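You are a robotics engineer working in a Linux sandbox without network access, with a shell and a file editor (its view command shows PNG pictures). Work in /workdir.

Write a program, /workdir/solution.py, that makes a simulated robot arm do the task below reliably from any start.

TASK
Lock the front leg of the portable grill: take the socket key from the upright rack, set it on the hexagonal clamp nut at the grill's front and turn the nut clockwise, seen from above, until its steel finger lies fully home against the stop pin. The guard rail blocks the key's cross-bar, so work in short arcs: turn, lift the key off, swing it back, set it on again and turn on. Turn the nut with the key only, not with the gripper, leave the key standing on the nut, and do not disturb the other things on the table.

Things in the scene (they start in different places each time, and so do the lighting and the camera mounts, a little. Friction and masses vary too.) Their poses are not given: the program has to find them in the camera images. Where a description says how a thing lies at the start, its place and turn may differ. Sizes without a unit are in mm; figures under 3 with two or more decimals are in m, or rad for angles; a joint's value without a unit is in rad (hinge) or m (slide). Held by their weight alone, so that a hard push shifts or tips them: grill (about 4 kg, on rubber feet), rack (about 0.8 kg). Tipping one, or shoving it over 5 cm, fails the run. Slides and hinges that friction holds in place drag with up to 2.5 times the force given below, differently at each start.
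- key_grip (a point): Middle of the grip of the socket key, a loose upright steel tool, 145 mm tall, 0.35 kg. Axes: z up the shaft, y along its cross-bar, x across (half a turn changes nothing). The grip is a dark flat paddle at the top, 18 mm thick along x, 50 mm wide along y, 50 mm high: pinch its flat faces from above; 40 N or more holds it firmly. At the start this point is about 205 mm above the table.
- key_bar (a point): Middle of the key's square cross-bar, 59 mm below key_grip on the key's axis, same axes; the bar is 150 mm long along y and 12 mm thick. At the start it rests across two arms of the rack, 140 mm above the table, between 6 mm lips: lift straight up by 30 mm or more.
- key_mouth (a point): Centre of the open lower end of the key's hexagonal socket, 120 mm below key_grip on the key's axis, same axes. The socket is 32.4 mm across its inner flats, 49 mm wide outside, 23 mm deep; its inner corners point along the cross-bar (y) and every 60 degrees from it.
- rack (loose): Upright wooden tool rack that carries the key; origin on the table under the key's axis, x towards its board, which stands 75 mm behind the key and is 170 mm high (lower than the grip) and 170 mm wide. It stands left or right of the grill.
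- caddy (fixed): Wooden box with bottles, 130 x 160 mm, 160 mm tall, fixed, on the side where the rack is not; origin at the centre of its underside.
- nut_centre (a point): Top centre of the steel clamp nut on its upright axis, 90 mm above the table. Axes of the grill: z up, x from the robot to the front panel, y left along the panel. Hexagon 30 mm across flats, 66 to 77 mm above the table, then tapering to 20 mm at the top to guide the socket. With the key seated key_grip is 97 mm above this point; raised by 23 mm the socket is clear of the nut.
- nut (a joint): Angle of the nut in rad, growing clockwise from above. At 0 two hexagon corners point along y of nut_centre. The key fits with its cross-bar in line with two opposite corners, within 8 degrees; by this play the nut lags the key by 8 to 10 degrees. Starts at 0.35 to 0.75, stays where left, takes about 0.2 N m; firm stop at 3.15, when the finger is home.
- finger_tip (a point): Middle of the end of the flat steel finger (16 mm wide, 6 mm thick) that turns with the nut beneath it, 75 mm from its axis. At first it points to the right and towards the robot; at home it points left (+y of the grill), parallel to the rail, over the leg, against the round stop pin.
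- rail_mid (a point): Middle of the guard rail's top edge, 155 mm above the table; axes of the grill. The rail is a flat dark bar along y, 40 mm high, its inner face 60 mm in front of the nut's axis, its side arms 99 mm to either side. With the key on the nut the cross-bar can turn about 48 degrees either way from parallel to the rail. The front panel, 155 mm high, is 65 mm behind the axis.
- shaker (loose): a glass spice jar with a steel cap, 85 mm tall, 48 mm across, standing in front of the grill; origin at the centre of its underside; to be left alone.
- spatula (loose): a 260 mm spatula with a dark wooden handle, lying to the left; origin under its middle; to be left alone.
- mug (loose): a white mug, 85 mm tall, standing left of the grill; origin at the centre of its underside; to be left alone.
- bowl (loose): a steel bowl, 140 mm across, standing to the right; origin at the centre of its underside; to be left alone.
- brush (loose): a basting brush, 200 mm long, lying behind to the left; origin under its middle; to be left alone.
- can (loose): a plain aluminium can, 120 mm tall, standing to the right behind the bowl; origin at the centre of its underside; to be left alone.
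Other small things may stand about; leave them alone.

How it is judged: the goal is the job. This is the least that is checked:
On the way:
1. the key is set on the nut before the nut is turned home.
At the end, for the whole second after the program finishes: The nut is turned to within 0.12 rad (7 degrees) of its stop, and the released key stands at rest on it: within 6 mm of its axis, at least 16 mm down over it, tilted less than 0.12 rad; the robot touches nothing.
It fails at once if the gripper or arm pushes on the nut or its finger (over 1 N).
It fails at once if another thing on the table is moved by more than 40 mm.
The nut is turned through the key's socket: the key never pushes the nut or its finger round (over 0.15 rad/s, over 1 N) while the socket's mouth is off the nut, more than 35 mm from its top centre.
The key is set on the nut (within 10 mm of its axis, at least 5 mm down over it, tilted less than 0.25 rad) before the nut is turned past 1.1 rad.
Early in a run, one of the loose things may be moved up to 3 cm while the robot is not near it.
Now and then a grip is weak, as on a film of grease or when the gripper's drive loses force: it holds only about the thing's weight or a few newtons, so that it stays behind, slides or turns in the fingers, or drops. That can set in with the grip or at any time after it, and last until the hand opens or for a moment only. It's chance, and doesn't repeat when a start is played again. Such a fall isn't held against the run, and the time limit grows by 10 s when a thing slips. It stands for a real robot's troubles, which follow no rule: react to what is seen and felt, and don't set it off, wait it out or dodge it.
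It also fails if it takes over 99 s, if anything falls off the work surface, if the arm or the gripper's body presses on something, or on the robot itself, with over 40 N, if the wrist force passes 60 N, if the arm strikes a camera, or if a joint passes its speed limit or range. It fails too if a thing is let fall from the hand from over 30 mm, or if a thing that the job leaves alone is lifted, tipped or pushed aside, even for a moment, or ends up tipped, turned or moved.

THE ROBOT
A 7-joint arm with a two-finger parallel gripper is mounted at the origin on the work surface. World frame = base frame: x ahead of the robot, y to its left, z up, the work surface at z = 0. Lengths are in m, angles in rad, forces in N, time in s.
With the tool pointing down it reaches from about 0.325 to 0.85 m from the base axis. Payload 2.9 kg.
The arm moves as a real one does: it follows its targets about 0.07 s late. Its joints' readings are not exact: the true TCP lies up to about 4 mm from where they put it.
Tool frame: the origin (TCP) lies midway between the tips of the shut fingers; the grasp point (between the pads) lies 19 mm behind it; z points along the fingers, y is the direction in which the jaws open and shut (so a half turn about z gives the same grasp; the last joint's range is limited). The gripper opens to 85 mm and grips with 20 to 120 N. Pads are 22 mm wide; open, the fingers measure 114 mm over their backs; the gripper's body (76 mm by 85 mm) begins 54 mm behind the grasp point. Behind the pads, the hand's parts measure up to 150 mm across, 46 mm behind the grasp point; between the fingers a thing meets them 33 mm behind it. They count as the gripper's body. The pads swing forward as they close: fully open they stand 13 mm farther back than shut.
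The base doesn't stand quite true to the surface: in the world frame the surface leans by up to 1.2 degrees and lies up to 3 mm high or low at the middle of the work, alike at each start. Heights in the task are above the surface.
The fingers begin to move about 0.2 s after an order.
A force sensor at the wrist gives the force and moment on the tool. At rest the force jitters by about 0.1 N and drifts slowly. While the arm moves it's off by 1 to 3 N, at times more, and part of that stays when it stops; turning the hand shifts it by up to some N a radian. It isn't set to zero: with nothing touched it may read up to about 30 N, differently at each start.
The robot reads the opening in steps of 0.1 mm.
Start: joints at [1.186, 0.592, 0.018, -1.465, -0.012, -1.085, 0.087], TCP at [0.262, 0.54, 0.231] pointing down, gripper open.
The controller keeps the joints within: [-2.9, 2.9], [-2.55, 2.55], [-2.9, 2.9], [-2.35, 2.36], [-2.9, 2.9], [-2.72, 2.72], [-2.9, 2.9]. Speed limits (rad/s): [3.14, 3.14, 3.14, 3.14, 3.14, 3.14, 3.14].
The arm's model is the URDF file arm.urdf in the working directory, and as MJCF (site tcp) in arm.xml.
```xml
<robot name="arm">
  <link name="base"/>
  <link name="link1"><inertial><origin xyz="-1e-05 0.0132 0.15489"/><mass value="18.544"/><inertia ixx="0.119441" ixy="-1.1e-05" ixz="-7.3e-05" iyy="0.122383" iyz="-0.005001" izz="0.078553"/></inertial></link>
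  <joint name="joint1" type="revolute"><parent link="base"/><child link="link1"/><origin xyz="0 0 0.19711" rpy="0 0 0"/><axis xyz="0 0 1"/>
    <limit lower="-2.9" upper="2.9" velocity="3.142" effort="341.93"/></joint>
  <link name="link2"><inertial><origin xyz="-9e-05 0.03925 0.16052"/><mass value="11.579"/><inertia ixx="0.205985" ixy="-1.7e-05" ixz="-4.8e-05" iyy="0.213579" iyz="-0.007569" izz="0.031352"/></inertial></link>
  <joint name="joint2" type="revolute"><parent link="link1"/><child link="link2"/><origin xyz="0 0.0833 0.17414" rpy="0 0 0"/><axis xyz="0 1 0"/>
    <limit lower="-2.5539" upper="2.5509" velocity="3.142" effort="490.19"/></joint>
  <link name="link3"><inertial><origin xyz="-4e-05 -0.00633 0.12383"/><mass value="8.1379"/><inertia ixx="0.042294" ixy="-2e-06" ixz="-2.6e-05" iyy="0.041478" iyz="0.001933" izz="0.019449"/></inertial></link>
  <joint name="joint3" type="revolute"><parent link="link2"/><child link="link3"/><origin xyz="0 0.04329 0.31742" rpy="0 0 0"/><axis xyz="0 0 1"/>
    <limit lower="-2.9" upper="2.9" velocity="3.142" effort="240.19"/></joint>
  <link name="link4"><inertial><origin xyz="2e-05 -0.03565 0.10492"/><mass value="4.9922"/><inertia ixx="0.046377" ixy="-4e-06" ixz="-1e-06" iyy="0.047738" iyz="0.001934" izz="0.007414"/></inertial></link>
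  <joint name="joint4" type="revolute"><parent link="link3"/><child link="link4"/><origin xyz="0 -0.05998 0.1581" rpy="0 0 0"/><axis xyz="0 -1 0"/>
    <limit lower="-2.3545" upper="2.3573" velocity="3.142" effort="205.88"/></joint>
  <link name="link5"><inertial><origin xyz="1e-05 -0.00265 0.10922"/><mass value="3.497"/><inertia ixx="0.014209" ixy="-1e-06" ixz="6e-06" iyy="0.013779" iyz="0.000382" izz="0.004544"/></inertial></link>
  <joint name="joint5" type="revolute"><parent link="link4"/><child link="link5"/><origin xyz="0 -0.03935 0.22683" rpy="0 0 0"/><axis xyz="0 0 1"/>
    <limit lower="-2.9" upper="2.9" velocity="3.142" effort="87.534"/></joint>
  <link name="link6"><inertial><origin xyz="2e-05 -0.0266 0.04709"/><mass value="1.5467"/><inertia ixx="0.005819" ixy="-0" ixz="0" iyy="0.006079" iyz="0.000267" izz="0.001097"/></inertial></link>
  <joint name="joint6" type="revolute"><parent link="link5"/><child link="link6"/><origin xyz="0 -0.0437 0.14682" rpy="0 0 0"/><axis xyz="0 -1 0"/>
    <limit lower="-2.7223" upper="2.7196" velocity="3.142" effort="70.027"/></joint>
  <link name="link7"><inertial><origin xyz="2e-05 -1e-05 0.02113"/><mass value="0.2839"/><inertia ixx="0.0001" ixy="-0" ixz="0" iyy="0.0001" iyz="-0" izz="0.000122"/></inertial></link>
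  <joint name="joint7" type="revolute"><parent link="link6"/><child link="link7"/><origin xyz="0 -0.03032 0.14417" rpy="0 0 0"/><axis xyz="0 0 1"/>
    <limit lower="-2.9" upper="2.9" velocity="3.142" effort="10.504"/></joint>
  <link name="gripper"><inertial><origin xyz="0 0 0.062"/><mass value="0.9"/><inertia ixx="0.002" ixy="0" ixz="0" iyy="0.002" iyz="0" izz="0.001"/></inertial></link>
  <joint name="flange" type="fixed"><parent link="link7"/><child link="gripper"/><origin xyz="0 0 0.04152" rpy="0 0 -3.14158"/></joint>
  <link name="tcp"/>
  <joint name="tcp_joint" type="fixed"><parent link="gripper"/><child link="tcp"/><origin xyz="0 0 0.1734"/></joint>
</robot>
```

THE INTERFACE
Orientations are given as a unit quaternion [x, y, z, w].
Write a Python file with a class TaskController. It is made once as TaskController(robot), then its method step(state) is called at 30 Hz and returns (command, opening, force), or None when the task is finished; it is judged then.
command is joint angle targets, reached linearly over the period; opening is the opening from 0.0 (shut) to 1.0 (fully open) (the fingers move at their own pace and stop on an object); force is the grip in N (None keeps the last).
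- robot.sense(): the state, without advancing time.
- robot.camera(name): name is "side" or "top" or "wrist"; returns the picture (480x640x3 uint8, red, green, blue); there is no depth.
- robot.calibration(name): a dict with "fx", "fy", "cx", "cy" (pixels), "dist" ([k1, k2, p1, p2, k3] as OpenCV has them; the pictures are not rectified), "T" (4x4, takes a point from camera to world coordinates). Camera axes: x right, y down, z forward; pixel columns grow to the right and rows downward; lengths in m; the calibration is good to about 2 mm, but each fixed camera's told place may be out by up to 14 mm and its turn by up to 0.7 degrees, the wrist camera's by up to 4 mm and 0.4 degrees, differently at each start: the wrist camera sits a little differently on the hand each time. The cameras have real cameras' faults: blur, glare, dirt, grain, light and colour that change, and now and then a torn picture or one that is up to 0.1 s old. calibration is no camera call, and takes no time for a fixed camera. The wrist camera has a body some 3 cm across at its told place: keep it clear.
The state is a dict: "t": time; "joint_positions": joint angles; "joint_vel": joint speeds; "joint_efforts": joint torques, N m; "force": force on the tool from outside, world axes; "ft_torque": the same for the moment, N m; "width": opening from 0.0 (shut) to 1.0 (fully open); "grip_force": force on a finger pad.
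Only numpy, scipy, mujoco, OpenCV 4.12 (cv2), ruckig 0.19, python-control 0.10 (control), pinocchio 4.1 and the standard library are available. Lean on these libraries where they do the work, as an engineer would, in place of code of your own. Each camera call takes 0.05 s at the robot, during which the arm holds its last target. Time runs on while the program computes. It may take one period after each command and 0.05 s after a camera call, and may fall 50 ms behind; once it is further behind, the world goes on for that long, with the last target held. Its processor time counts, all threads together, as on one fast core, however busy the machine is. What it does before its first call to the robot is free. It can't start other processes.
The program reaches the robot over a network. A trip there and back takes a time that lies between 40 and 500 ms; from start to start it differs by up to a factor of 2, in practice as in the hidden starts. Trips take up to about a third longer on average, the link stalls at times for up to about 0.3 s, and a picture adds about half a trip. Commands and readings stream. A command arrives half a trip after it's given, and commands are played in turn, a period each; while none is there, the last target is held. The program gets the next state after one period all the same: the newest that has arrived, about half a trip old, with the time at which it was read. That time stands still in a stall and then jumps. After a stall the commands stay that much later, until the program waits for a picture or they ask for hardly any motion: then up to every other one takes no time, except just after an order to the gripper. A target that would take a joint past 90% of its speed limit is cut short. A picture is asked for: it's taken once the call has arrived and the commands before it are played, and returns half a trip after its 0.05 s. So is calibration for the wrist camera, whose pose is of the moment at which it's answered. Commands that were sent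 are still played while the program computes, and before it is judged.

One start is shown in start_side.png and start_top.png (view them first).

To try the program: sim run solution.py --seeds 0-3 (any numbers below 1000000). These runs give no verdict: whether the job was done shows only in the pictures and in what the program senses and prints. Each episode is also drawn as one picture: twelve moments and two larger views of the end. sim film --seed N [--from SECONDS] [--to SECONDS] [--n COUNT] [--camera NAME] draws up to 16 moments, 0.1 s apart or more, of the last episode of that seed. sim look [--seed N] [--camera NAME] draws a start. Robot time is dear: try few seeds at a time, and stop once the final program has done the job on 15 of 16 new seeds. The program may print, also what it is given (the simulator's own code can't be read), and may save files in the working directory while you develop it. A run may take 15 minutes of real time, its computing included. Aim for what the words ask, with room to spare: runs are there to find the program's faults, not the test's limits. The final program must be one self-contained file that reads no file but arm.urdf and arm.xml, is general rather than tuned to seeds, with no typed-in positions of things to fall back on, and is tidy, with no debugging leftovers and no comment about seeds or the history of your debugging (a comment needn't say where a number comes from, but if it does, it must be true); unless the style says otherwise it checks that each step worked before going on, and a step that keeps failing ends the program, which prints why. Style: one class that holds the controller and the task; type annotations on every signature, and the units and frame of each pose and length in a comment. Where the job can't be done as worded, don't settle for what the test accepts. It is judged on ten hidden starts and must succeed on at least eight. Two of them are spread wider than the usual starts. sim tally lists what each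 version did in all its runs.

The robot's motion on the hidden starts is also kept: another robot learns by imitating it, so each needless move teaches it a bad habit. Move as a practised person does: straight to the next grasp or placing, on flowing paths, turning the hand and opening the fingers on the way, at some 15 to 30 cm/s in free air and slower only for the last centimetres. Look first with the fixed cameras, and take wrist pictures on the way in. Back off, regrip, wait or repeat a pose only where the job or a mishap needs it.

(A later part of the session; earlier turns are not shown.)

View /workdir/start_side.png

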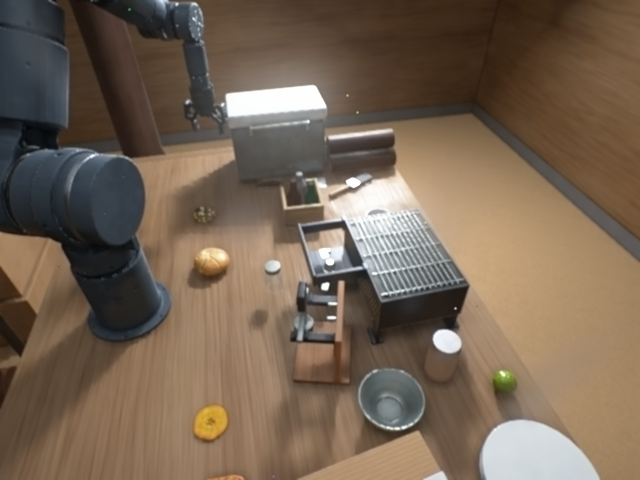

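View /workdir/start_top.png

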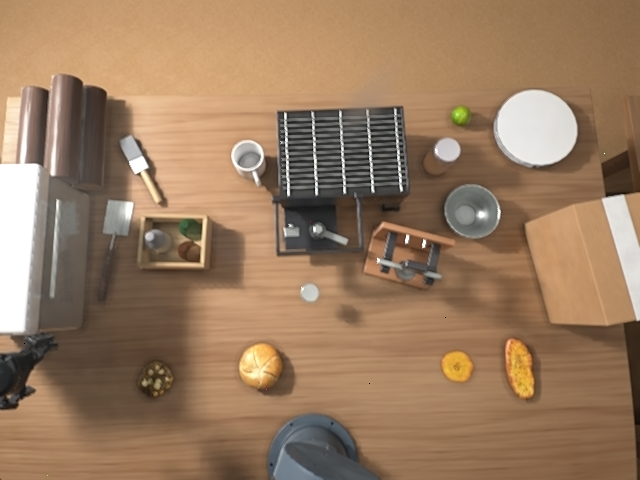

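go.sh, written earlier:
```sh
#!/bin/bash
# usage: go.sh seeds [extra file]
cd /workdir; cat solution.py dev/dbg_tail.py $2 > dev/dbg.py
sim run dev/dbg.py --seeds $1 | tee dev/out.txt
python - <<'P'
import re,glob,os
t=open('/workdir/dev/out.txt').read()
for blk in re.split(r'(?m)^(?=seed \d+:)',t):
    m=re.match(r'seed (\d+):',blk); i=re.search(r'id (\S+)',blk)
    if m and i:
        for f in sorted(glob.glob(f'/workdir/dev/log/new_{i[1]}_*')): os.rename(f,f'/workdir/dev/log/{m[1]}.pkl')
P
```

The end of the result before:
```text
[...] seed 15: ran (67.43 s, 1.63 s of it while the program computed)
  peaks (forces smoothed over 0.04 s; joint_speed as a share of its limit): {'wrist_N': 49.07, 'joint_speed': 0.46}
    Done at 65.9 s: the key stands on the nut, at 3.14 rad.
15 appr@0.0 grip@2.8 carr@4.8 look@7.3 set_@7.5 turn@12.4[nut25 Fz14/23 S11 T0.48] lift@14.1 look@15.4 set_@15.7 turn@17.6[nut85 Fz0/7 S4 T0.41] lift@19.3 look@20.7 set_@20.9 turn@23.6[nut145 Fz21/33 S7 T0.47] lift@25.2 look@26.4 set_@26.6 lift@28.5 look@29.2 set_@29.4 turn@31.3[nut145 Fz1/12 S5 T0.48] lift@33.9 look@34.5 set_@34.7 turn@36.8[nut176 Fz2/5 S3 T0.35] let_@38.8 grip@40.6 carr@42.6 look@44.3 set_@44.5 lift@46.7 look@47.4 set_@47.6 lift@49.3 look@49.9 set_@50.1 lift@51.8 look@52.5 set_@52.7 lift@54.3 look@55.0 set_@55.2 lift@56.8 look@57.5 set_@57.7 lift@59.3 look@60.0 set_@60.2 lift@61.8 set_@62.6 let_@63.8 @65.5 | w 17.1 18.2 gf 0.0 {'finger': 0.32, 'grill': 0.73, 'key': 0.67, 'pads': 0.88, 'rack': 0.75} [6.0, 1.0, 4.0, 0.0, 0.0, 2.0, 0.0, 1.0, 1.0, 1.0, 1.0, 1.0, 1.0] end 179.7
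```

```bash
cd /workdir; python dev/an.py 15 | grep -v "finger"
```

View /workdir/dev/plot15.png

View /workdir/dev/m.png

```text
== seed 15
1 t=3.2 pads   m=0.88 n=43 d=[ 0.5 -0.5 -0.9 -0.  -0.   0. ] abs=[ 0.5 -3.5 -3.9 -0.  -0.   0. ]
1 t=3.2 rack   m=0.75 n=181 d=[ 1.2 -5.2 -8.1 -1.3 -0.3  1.6] abs=[368.8 233.5  -8.1  -1.3  -0.4  16.2]
1 t=3.2 key    m=0.74 n=104 d=[ 0.2  0.2 -0.9  0.1 -0.1  0. ] abs=[  -2.2   -6.1 -105.2   -1.2   -0.4   -0. ]
3 t=8.1 key    m=0.67 n=61 d=[ 0.2  1.6  0.3 -0.1  0.  -0.1] abs=[ 0.2  0.2  3.2 -0.1  0.  -0.1]
3 t=8.1 key    m=0.69 n=61 d=[ 0.1 -0.9 -1.9 -0.   0.   0. ] abs=[ 0.1  0.6  4.1 -0.   0.   0. ]
3 t=8.1 grill  m=0.90 n=229 d=[ 1.8 -1.4 -0.7 -1.  -1.1 -0.6] abs=[652.9 125.1  -0.7  -1.1  -1.1  -9.3]
4 t=16.1 grill  m=0.79 n=185 d=[ 0.6 -1.3  0.6 -0.3  0.1  0.4] abs=[652.4 129.6  -0.6  -1.4  -0.9  -9. ]
5 t=21.3 key    m=0.70 n=61 d=[-0.4  0.6  1.  -0.1 -0.   0. ] abs=[-0.3  1.2  5.1 -0.2 -0.   0. ]
5 t=21.3 key    m=0.74 n=61 d=[-0.4 -0.   2.8 -0.1 -0.   0. ] abs=[-0.4  1.5  5.8 -0.1 -0.   0. ]
5 t=21.3 grill  m=0.79 n=187 d=[-0.2 -0.1  0.4 -0.3  0.1  0.1] abs=[653.1 126.6  -0.8  -1.4  -0.9  -9.2]
6 t=27.0 grill  m=0.84 n=191 d=[ 1.   0.3 -4.2 -0.  -0.   0. ] abs=[653.1 126.5  -0.6  -1.4  -0.9  -9.2]
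7 t=29.8 grill  m=0.81 n=201 d=[  0.1   1.5 -12.6  -0.1   0.2   0. ] abs=[650.2 125.6  -3.8  -1.5  -0.8  -9.2]
8 t=35.2 grill  m=0.90 n=178 d=[ -2.4   0.4 -10.2  -0.3   0.7  -0.1] abs=[649.8 126.7  -1.5  -1.6  -0.2  -9.3]
9 t=41.0 key    m=0.67 n=104 d=[-0.9 -0.  -1.  -0.2 -0.3 -1. ] abs=[  -3.4    4.1 -100.1   -0.3   -0.1    0.5]
9 t=41.0 grill  m=0.73 n=249 d=[  1.4  -0.2 -10.6  -0.1  -0.5  -0.3] abs=[649.5 126.2  -1.8  -1.5  -1.4  -9.5]
11 t=44.8 grill  m=0.94 n=210 d=[-1.6  0.1 -0.1 -0.1  1.1  0.1] abs=[650.  126.2  -1.9  -1.5  -0.3  -9.4]
12 t=48.0 grill  m=0.91 n=175 d=[-0.9 -0.1  0.7 -0.2 -0.   0.1] abs=[651.1 125.9  -1.2  -1.7  -0.3  -9.4]
13 t=50.5 grill  m=0.92 n=173 d=[ 1.2  1.2  0.3  0.2 -0.1  0.1] abs=[652.4 126.9  -0.9  -1.6  -0.5  -9.3]
14 t=53.1 grill  m=0.95 n=175 d=[-0.4  0.3 -0.3  0.  -0.   0. ] abs=[652.1 127.3  -1.2  -1.5  -0.5  -9.3]
15 t=55.6 grill  m=0.94 n=175 d=[ 0.  -0.7  0.2 -0.1  0.  -0.1] abs=[652.  126.5  -1.   -1.7  -0.5  -9.3]
16 t=58.1 grill  m=0.94 n=176 d=[-1.   0.3 -0.1  0.   0.1  0.1] abs=[651.1 127.   -1.2  -1.6  -0.4  -9.3]
17 t=60.5 grill  m=0.92 n=174 d=[ 0.9 -0.3 -0.2  0.  -0.1 -0.1] abs=[651.9 126.5  -1.3  -1.6  -0.5  -9.3]
18 t=65.9 key    m=0.83 n=108 d=[-0.5 -1.9 -1.2 -0.1 -0.1 -0.9] abs=[  0.6  -3.6 -96.6  -0.2  -0.2  -2.3]
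18 t=65.9 grill  m=0.94 n=249 d=[ 0.4 -0.6  0.4  0.1  0.2 -0. ] abs=[650.3 126.2  -0.9  -1.5  -0.3  -9.3]
cpu [0.23, 0.04, 0.12, 0.09, 0.1, 0.08, 0.07, 0.08, 0.14, 0.08, 0.08, 0.09, 0.08, 0.08, 0.07, 0.07, 0.14]
```

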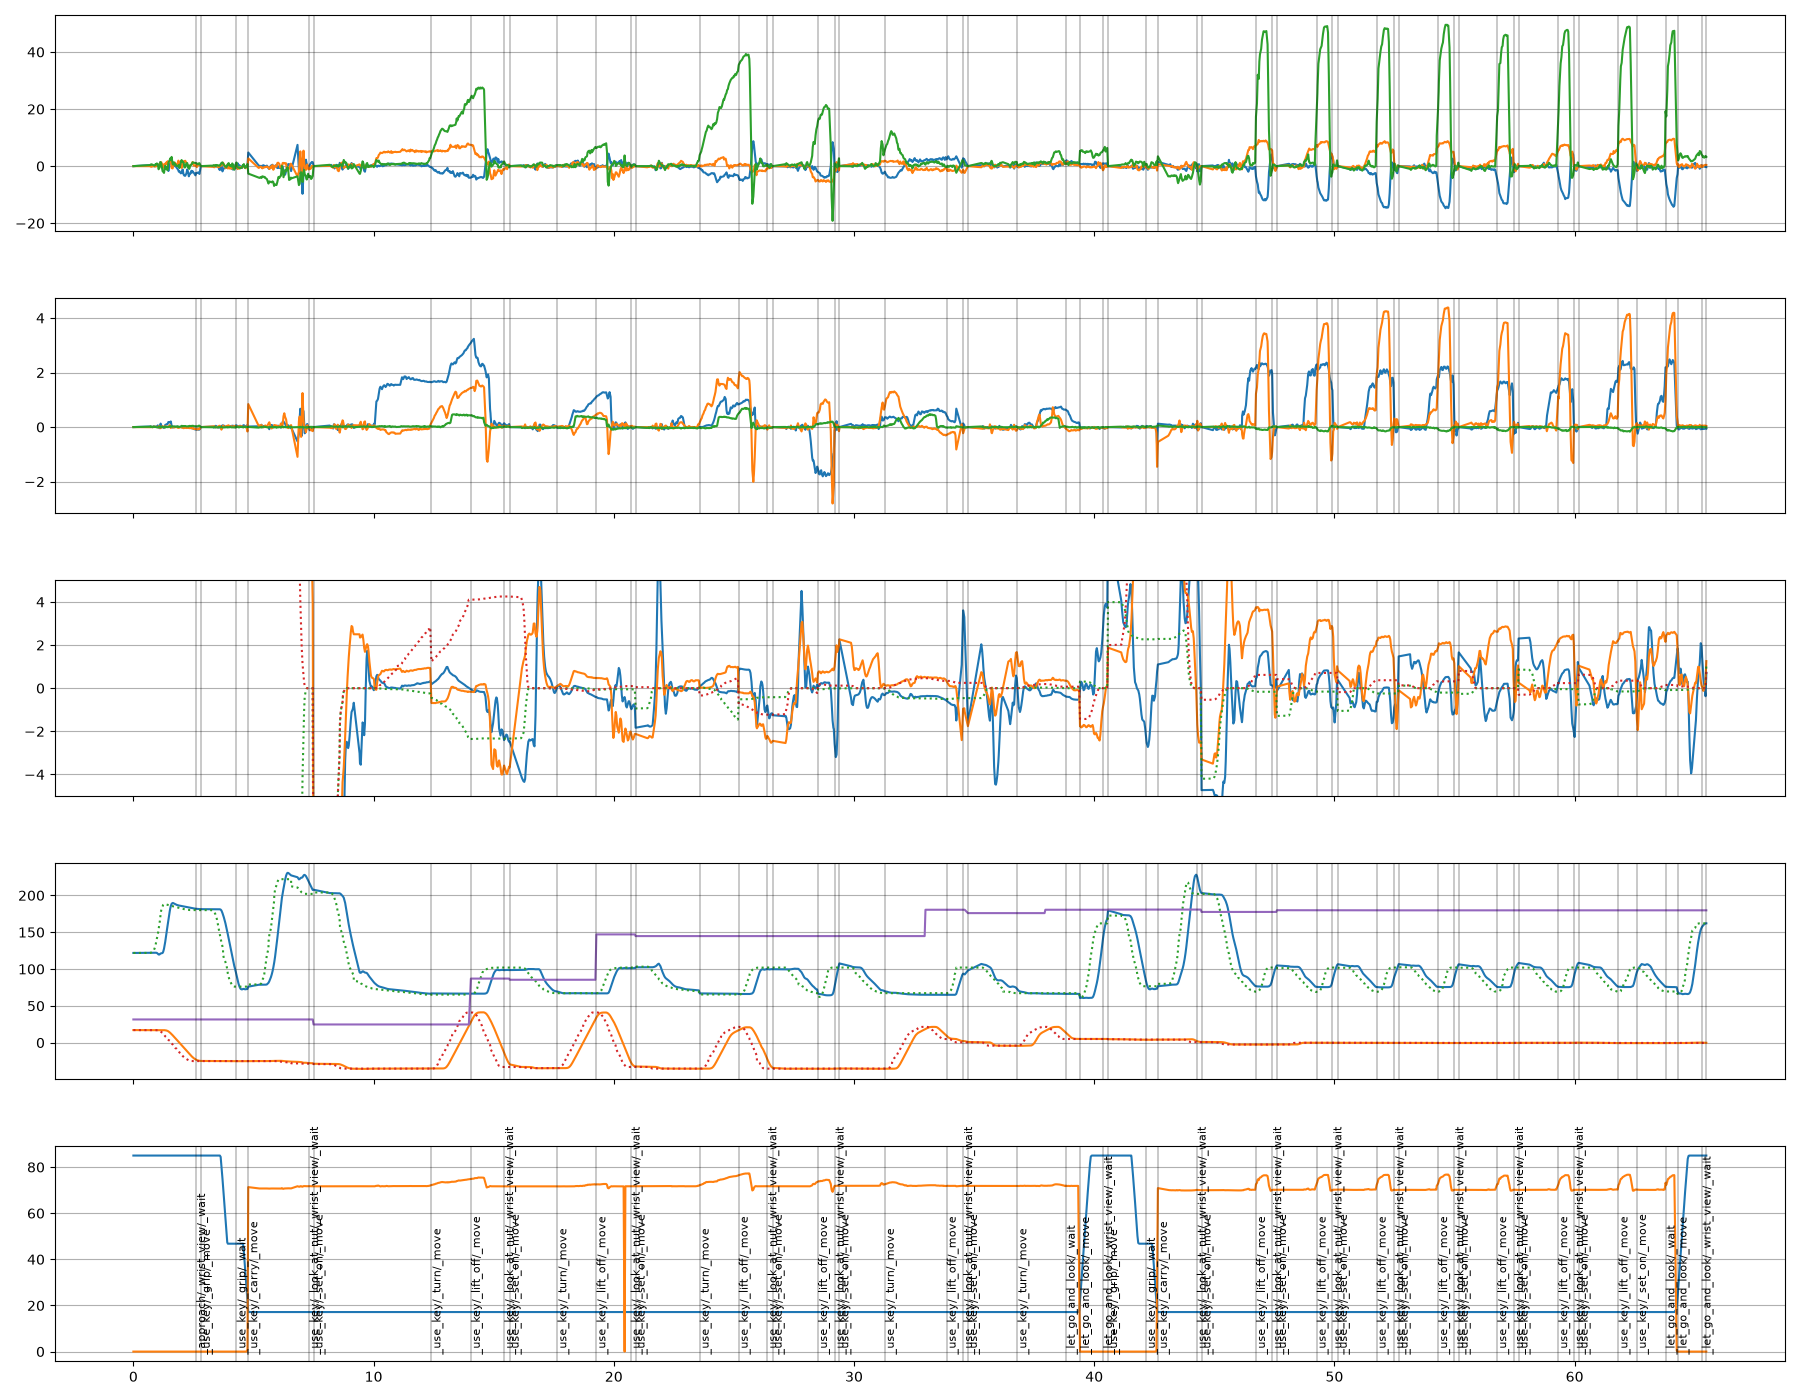

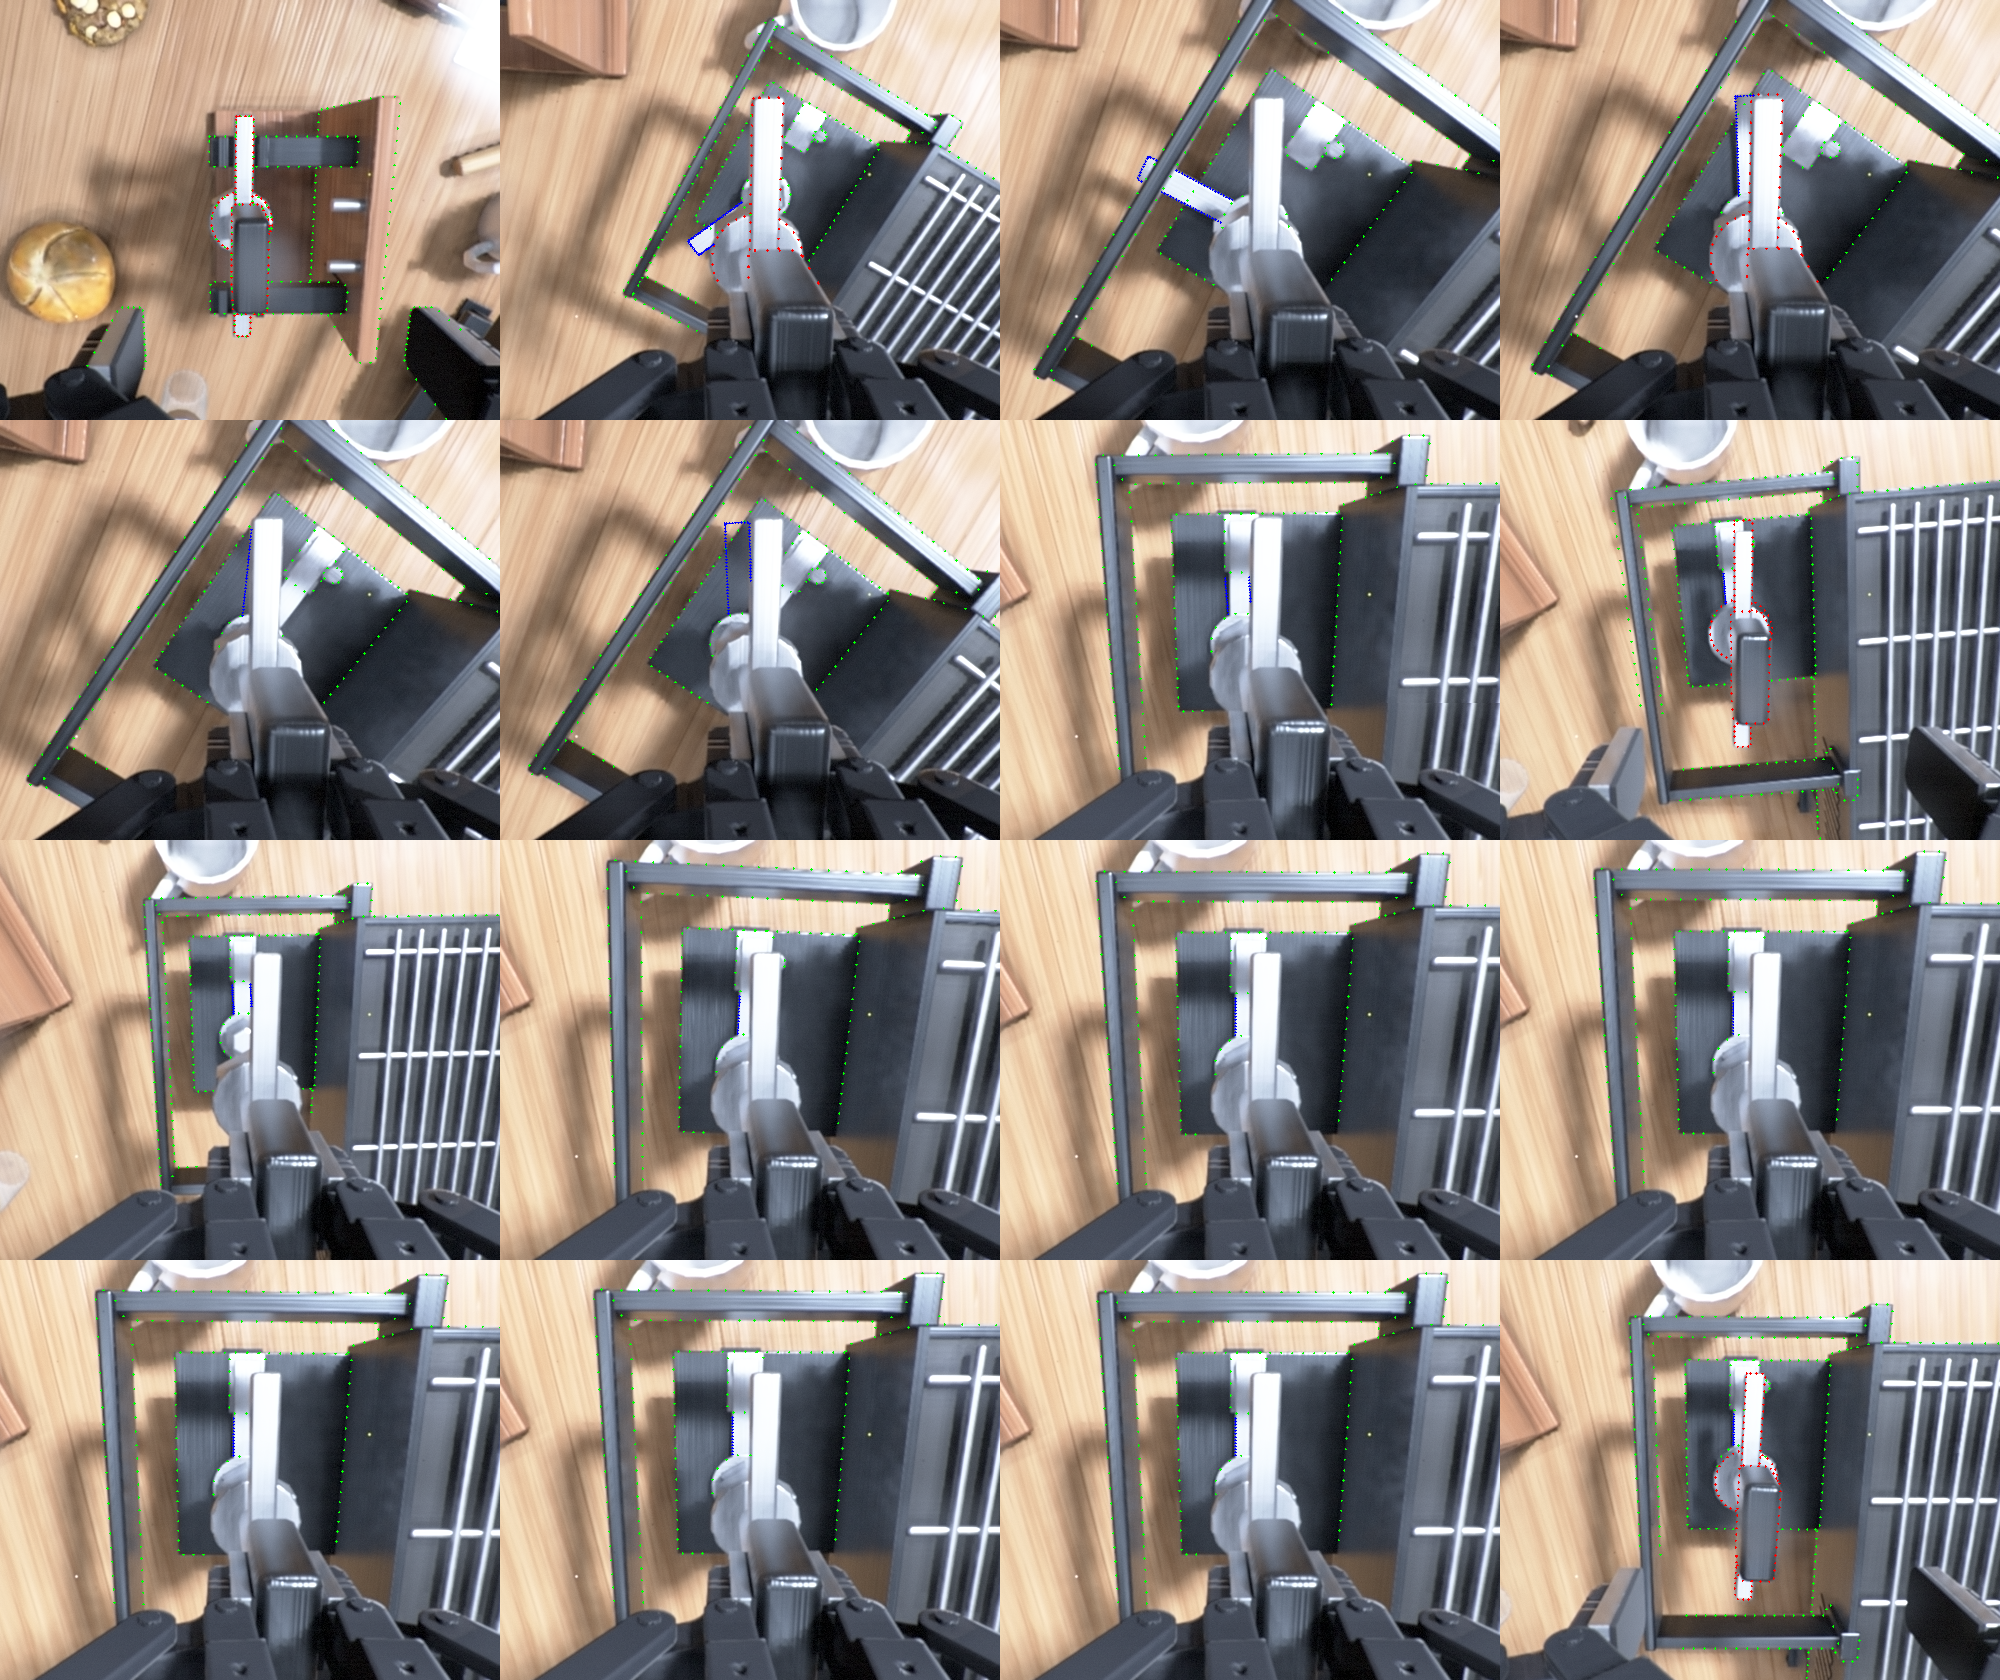

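```bash
cd /workdir/dev; python -c "
from common import *
o=[]
for s,idx in ((15,(2,3,4,5)),(14,(4,5,7,8))):
    L=pickle.load(open(f'log/{s}.pkl','rb')); print([(i,round(p[2]['t'],1)) for i,p in enumerate(L['pics'])])
    o.append(np.hstack([cv2.resize(L['pics'][i][1][80:380,320:470],None,fx=3,fy=3,interpolation=cv2.INTER_CUBIC) for i in idx]))
im=np.vstack(o); im[::60,::4]=(255,0,0); save('m.png',im)"
```

View /workdir/dev/m.png

```text
[(0, 0.3), (1, 3.2), (2, 5.2), (3, 8.1), (4, 16.1), (5, 21.3), (6, 27.0), (7, 29.8), (8, 35.2), (9, 41.0), (10, 43.0), (11, 44.8), (12, 48.0), (13, 50.5), (14, 53.1), (15, 55.6), (16, 58.1), (17, 60.5), (18, 65.9)]
[(0, 0.2), (1, 3.0), (2, 4.8), (3, 6.9), (4, 8.7), (5, 11.4), (6, 18.6), (7, 20.6), (8, 23.2), (9, 29.6), (10, 35.5)]
```

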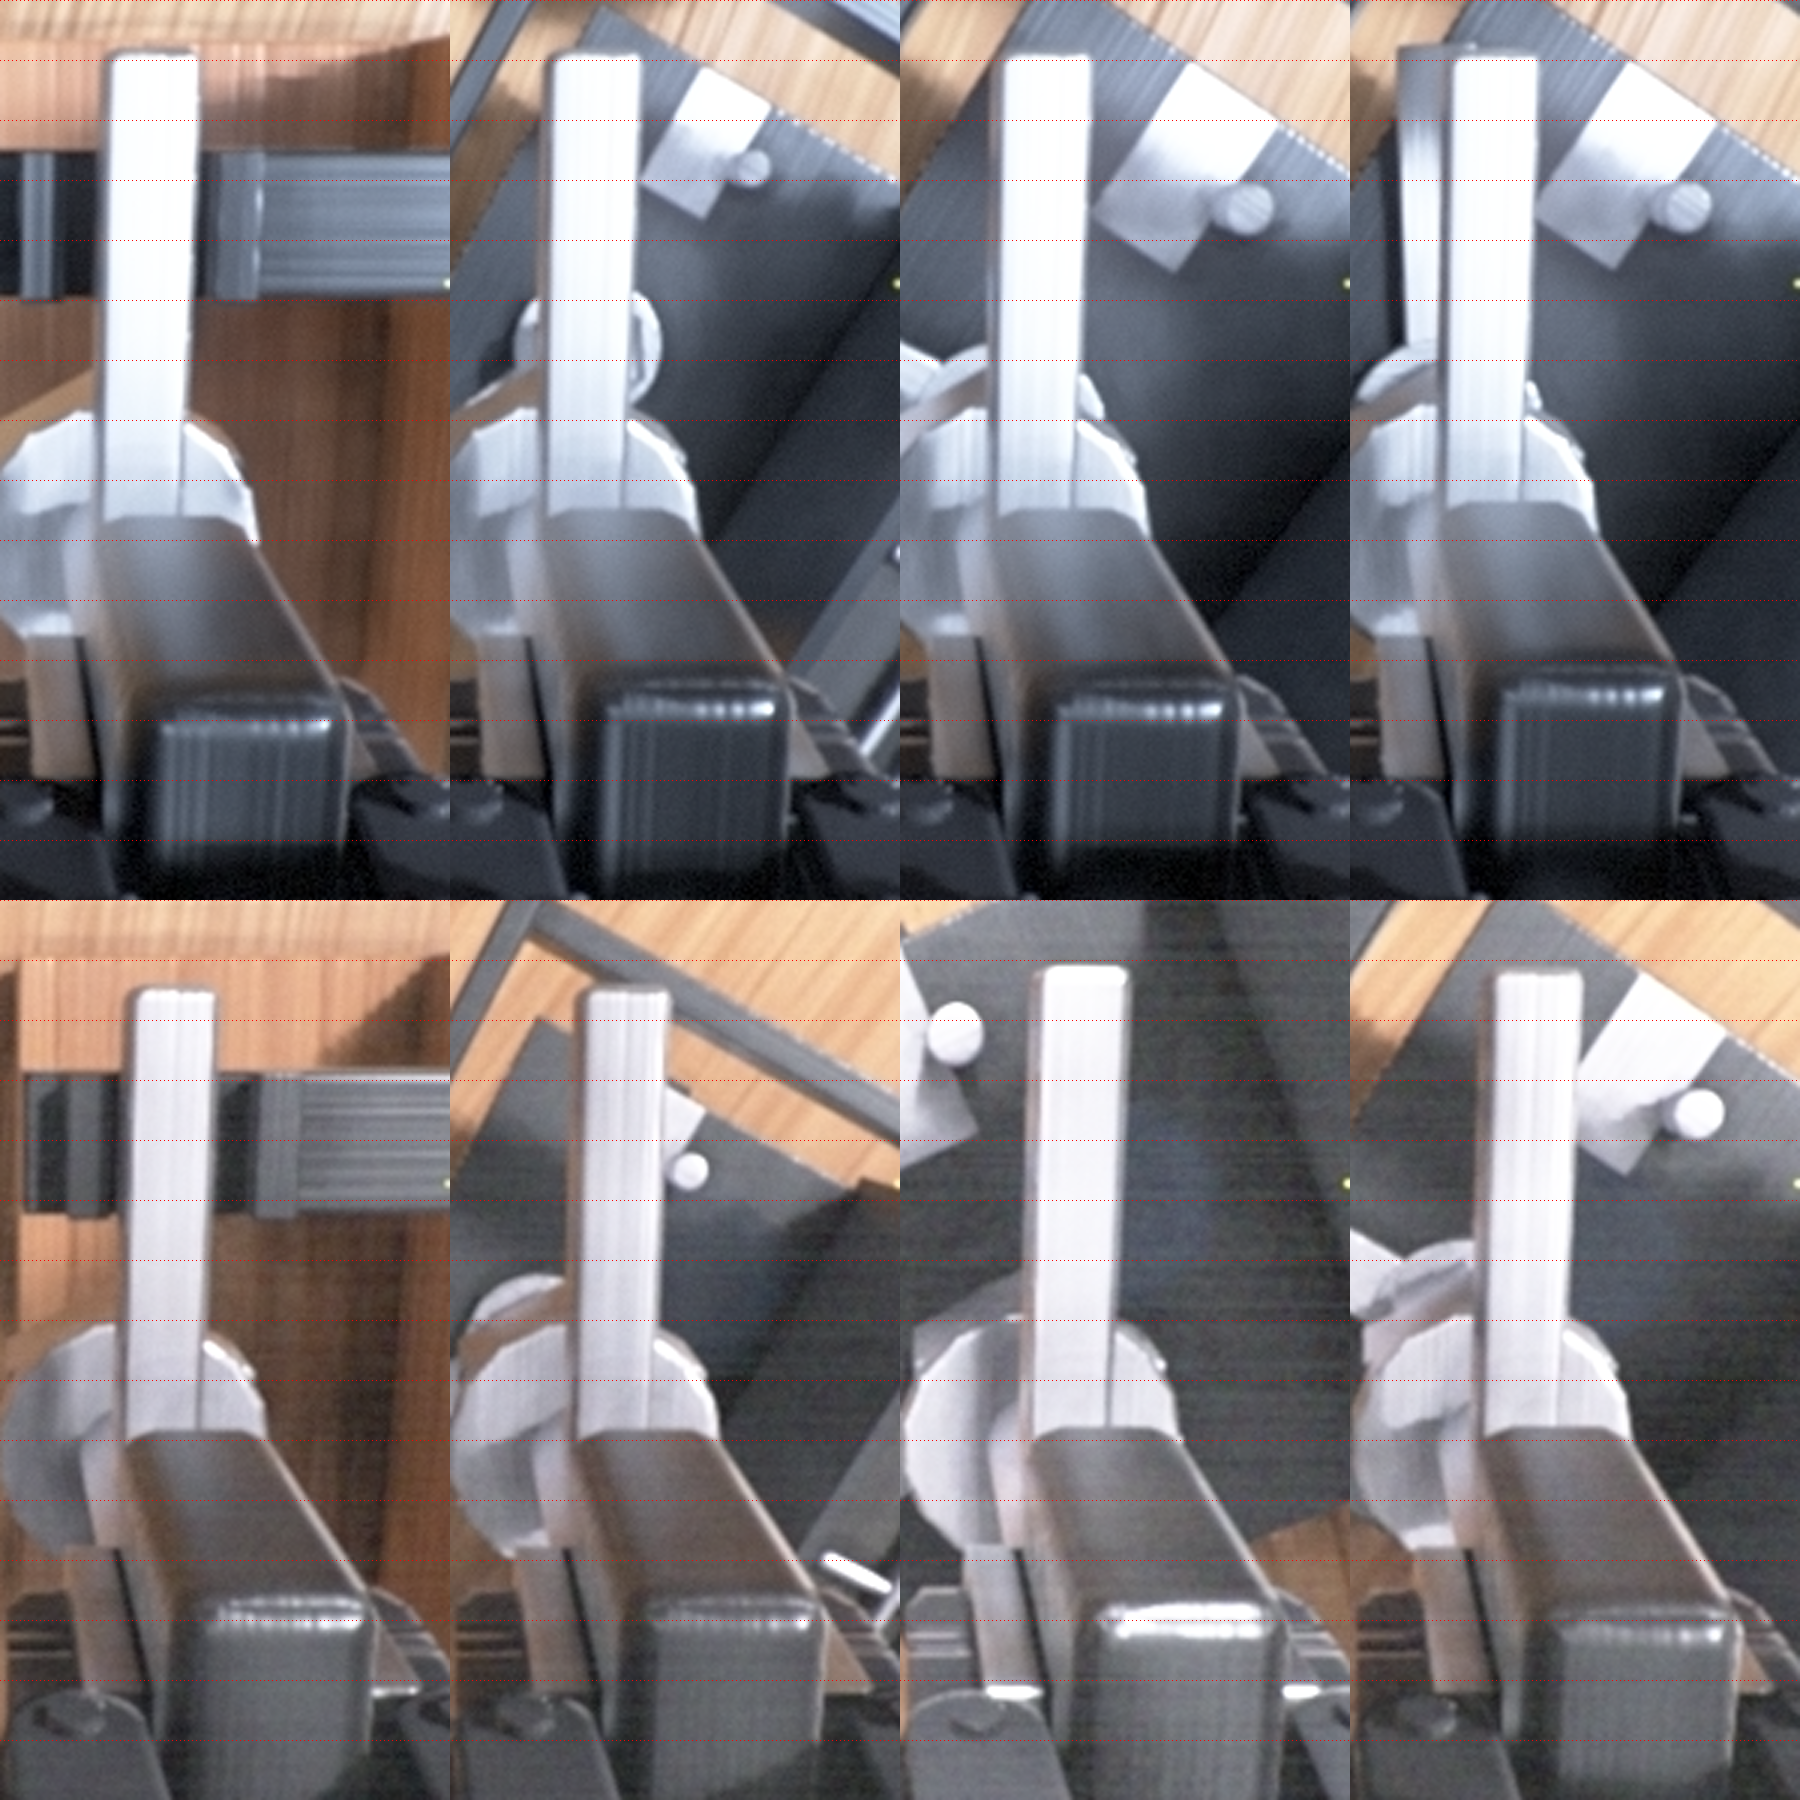

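```bash
cd /workdir; PYTHONPATH=dev python - <<'E'
from ed import *
rep("LOOK_RISE = 0.095 ","LOOK_RISE = 0.092 ")
rep("PRESS_LIMIT = 35.0 ","PRESS_LIMIT = 38.0 ")
between("        # Pose of the key in the tool frame","        self.held =",'''        # Pose of the key in the tool frame: as intended (the grasp point, which is 0.019 m behind
        # the TCP, at PINCH), and as it is. Moves steer the latter.
        self.grasp = np.array([[0, 1, 0, 0], [1, 0, 0, 0], [0, 0, -1, PINCH - 0.019], [0, 0, 0, 1.0]])
''')
rep("LOOK_RISE = 0.092 ","PINCH = 0.123                       # the pads' middle above the mouth: leaves room under the palm (m)\nLOOK_RISE = 0.092 ")
rep("        self.slipped = False                 # whether self.held is only known roughly, after a slip\n","        self.doubt = 0.0                     # how much higher than reckoned the seat may be met (m)\n")
rep("        self.seat_felt = self.slipped = False\n","        self.seat_felt, self.doubt = False, 0.0\n")
rep("near = SEATED + (0.006 if self.slipped and not self.seat_felt else 0.0002)","near = SEATED + 0.0002 + self.doubt")
between("        if self._empty() or self._height(measured=True) > near","    def _note_seat",'''        met = self._height(measured=True)
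        if self._empty() or met > near + 0.003:  # the next try feels its way from above this height
            self.seat_felt, self.doubt = False, min(met + 0.002 - SEATED, 0.02)
            return False
        if not self.seat_felt or self._load()[2] > JAM_FORCE:
            self._note_seat()
        return self._height() > SEATED - 0.003   # deeper, it would press too hard to be turned

''')
rep("        self.seat_felt = True\n","        self.seat_felt, self.doubt = True, 0.0\n")
between("            if not (yield from self._move([self._turned(end - bar)]","        if not last:",'''            whole = yield from self._move([self._turned(end - bar)], TURN, stages, trouble, comply=True)
            self.nut = min(HOME, self.nut + max(0.0, self._bar_angle() - aligned - LAG))
            if not whole:
                if self._firm():
                    self._note_seat()
                return not self._firm()
''')
between("        give = np.zeros(2)","            self.joints = self._solve",'''        give = np.zeros(3)                   # m, world frame
        for pose in start @ self._matrix(samples):
            if guard is not None and guard():
                return False
            if comply:
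                give = np.clip(give + self._yielding() * PERIOD, -0.005, 0.005)
            pose[:3, 3] += give
''')
rep("    def _wait(",'''    def _yielding(self) -> Array:
        """The velocity (m/s, world frame) with which the key gives way to more than a light force."""
        side = self._side_force()
        size = np.linalg.norm(side) + 1e-6
        excess = np.r_[side / size * max(size - 2.5, 0.0), max(self._load()[2] - 7.0, 0.0)]
        return np.clip(4e-4 * excess, -0.005, 0.005)

    def _wait(''')
rep("With comply, the path gives way to side forces.","With comply, the path gives way to contact.")
between("    def _find_held_key","    def _find_grill",'''    def _find_held_key(self, view: View) -> Array:
        """The held key's pose; self.held is measured anew if the key has moved in the fingers."""
        shape, pose = self.shapes["key"], view["tcp"] @ self.held
        slide = self._slide(view)
        if slide is not None and abs(slide) < 0.0015:
            return pose
        match = 0.0
        if slide is not None:
            pose, match = self._fit(view, shape, pose @ self._shift(z=slide),
                                    ((0.001, 0.002, 0.0003), (0.01, 0.002, 0.004)), (6, 4, 2))
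        grid = self._grid(y=(0.009, 0.0015), z=(0.027, 0.003), rx=(0.21, 0.03))
        grid = self._shift(z=PINCH) @ grid @ self._shift(z=-PINCH - 0.021)
        far, far_match = self._fit(view, shape, self._search(view, shape, view["tcp"] @ self.grasp, grid)[1],
                                   ((0.001, 0.002, 0.005), (0.01, 0.002, 0.004)), (6, 4, 2))
        self.doubt = 0.003
        if far_match > match + 0.15:
            pose, self.doubt = far, 0.007
        self.held, self.paddle, self.seat_felt = np.linalg.inv(view["tcp"]) @ pose, view["picture"], False
        return pose

    def _slide(self, view: View) -> Optional[float]:
        """How far (m, along its axis) the key has slid since self.paddle was taken, judged by the
        paddle's upper end; None if that is no longer near its place."""
        ends = self._project(view, view["tcp"] @ self.held, np.array([[0, 0.024, 0.144], [0, 0.024, 0.143]]))
        column, row = np.clip(ends[0], (60, 60), (580, 420)).astype(int)
        reach = 18                           # pixels
        before = self.paddle[row - 22:row + 22, column - 30:column + 30]
        now = view["picture"][row - 22 - reach:row + 22 + reach, column - 30 - reach:column + 30 + reach]
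        before, now = (cv2.GaussianBlur(np.sqrt(patch, dtype=np.float32), (0, 0), 1.2) for patch in (before, now))
        _, likeness, _, place = cv2.minMaxLoc(cv2.matchTemplate(now, before, cv2.TM_CCOEFF_NORMED))
        if likeness < 0.6 or abs(place[1] - reach) == reach:
            return None
        return 0.001 * (place[1] - reach) / (ends[0, 1] - ends[1, 1])

''')
rep('cover = [(self.shapes["key"], self._find_held_key(view))]','cover = [(self.shapes["key_blur"], self._find_held_key(view))]')
between("    def _find_key_on_nut","    # ------------------------------------------------------------------ poses",'''    def _find_key_on_nut(self, view: View) -> Optional[Array]:
        """The pose of the key that stands on the nut, if it does; also looks at grill and finger."""
        shape = self.shapes["key"]
        grill = self._find_grill(view, [])
        if grill is None:
            return None
        key = self._on_nut(self._bar_angle(), SEATED + 0.01)
        for grid in (self._grid(x=(0.003, 0.003), y=(0.003, 0.003), z=(0.012, 0.006), rz=(1.56, 0.04)),
                     self._grid(x=(0.003, 0.0015), y=(0.003, 0.0015), z=(0.012, 0.003), rz=(0.03, 0.015))):
            key = self._search(view, shape, key, grid)[1]
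        key, match = self._fit(view, shape, key, (0.004, 0.03), (6, 4, 2, 2))
        if match < 0.45:
            return None
        self._find_finger(view, grill, [(self.shapes["key_blur"], key)])
        return key

''')
rep('''                       # Here the leg's''','''                       # The key with a margin, within which its edges disturb those behind it.
                       "key_blur": self._shape([disc(0, 0, 25, 0, 33), box(-7, 7, -77, 77, 55, 67),
                                                box(-10, 10, -26, 26, 95, 145)], 0.02),
                       # Here the leg's''')
done()
s=open('dev/dbg_tail.py').read()
s=s.replace("_paddle_shift","_slide").replace(".append(r); return r",".append(None if r is None else round(float(r)*1e3,1)); return r")
open('dev/dbg_tail.py','w').write(s)
E
cat >> dev/t.sh <<'E'
t(){ (cat dev/fault.py; echo "FAULTS=$2") > dev/f.py; dev/go.sh $1 dev/f.py | grep -v "drawn\| id\|printed\|1 run"; python dev/sum.py $1; }
E
. dev/t.sh; t 15 "[('_carry',1,30,1,.215),('_lift_off',2,22,1,.215)]"; t 16 "[('_carry',1,25,2,.215),('_lift_off',2,20,2,.215)]"; python dev/an.py 15 16 > dev/an.txt
```

View /workdir/dev/plot16.png

```text
patched
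seed 15: ran (30.76 s, 0.5 s of it while the program computed)
  peaks (forces smoothed over 0.04 s; joint_speed as a share of its limit): {'wrist_N': 20.01, 'joint_speed': 0.45}
    Done at 29.2 s: the key stands on the nut, at 3.14 rad.
15 appr@0.0 grip@2.8 carr@4.8 look@7.3 set_@7.5 turn@12.9[nut25 Fz13/19 S11 T0.47] lift@14.5 look@16.0 set_@16.1 turn@18.2[nut85 Fz1/6 S3 T0.43] lift@19.8 look@21.2 set_@21.4 turn@24.6[nut144 Fz19/21 S9 T0.72] let_@27.1 @28.8 | w 17.1 18.0 gf 0.0 {'finger': 0.92, 'grill': 0.81, 'key': 0.49, 'pads': 0.88, 'rack': 0.74} [-3.5, 0.6, -1.8] end 179.8
seed 16: ran (35.32 s, 0.86 s of it while the program computed)
  peaks (forces smoothed over 0.04 s; joint_speed as a share of its limit): {'wrist_N': 13.93, 'joint_speed': 0.46}
    Done at 33.7 s: the key stands on the nut, at 3.14 rad.
16 appr@0.0 grip@4.3 carr@6.0 look@8.4 set_@8.6 let_@11.2 grip@12.7 turn@14.6[nut23 Fz-6/4 S5 T0.37] lift@16.6 look@18.0 set_@18.2 turn@20.1[nut87 Fz13/18 S4 T0.35] lift@21.7 look@23.1 set_@23.3 let_@25.7 grip@27.2 turn@29.1[nut146 Fz6/8 S4 T0.93] let_@31.9 @33.5 | w 16.7 18.3 gf 0.0 {'finger': 0.9, 'grill': 0.74, 'key': 0.66, 'pads': 0.87, 'rack': 0.71} [None, 0.0, None] end 179.6
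```

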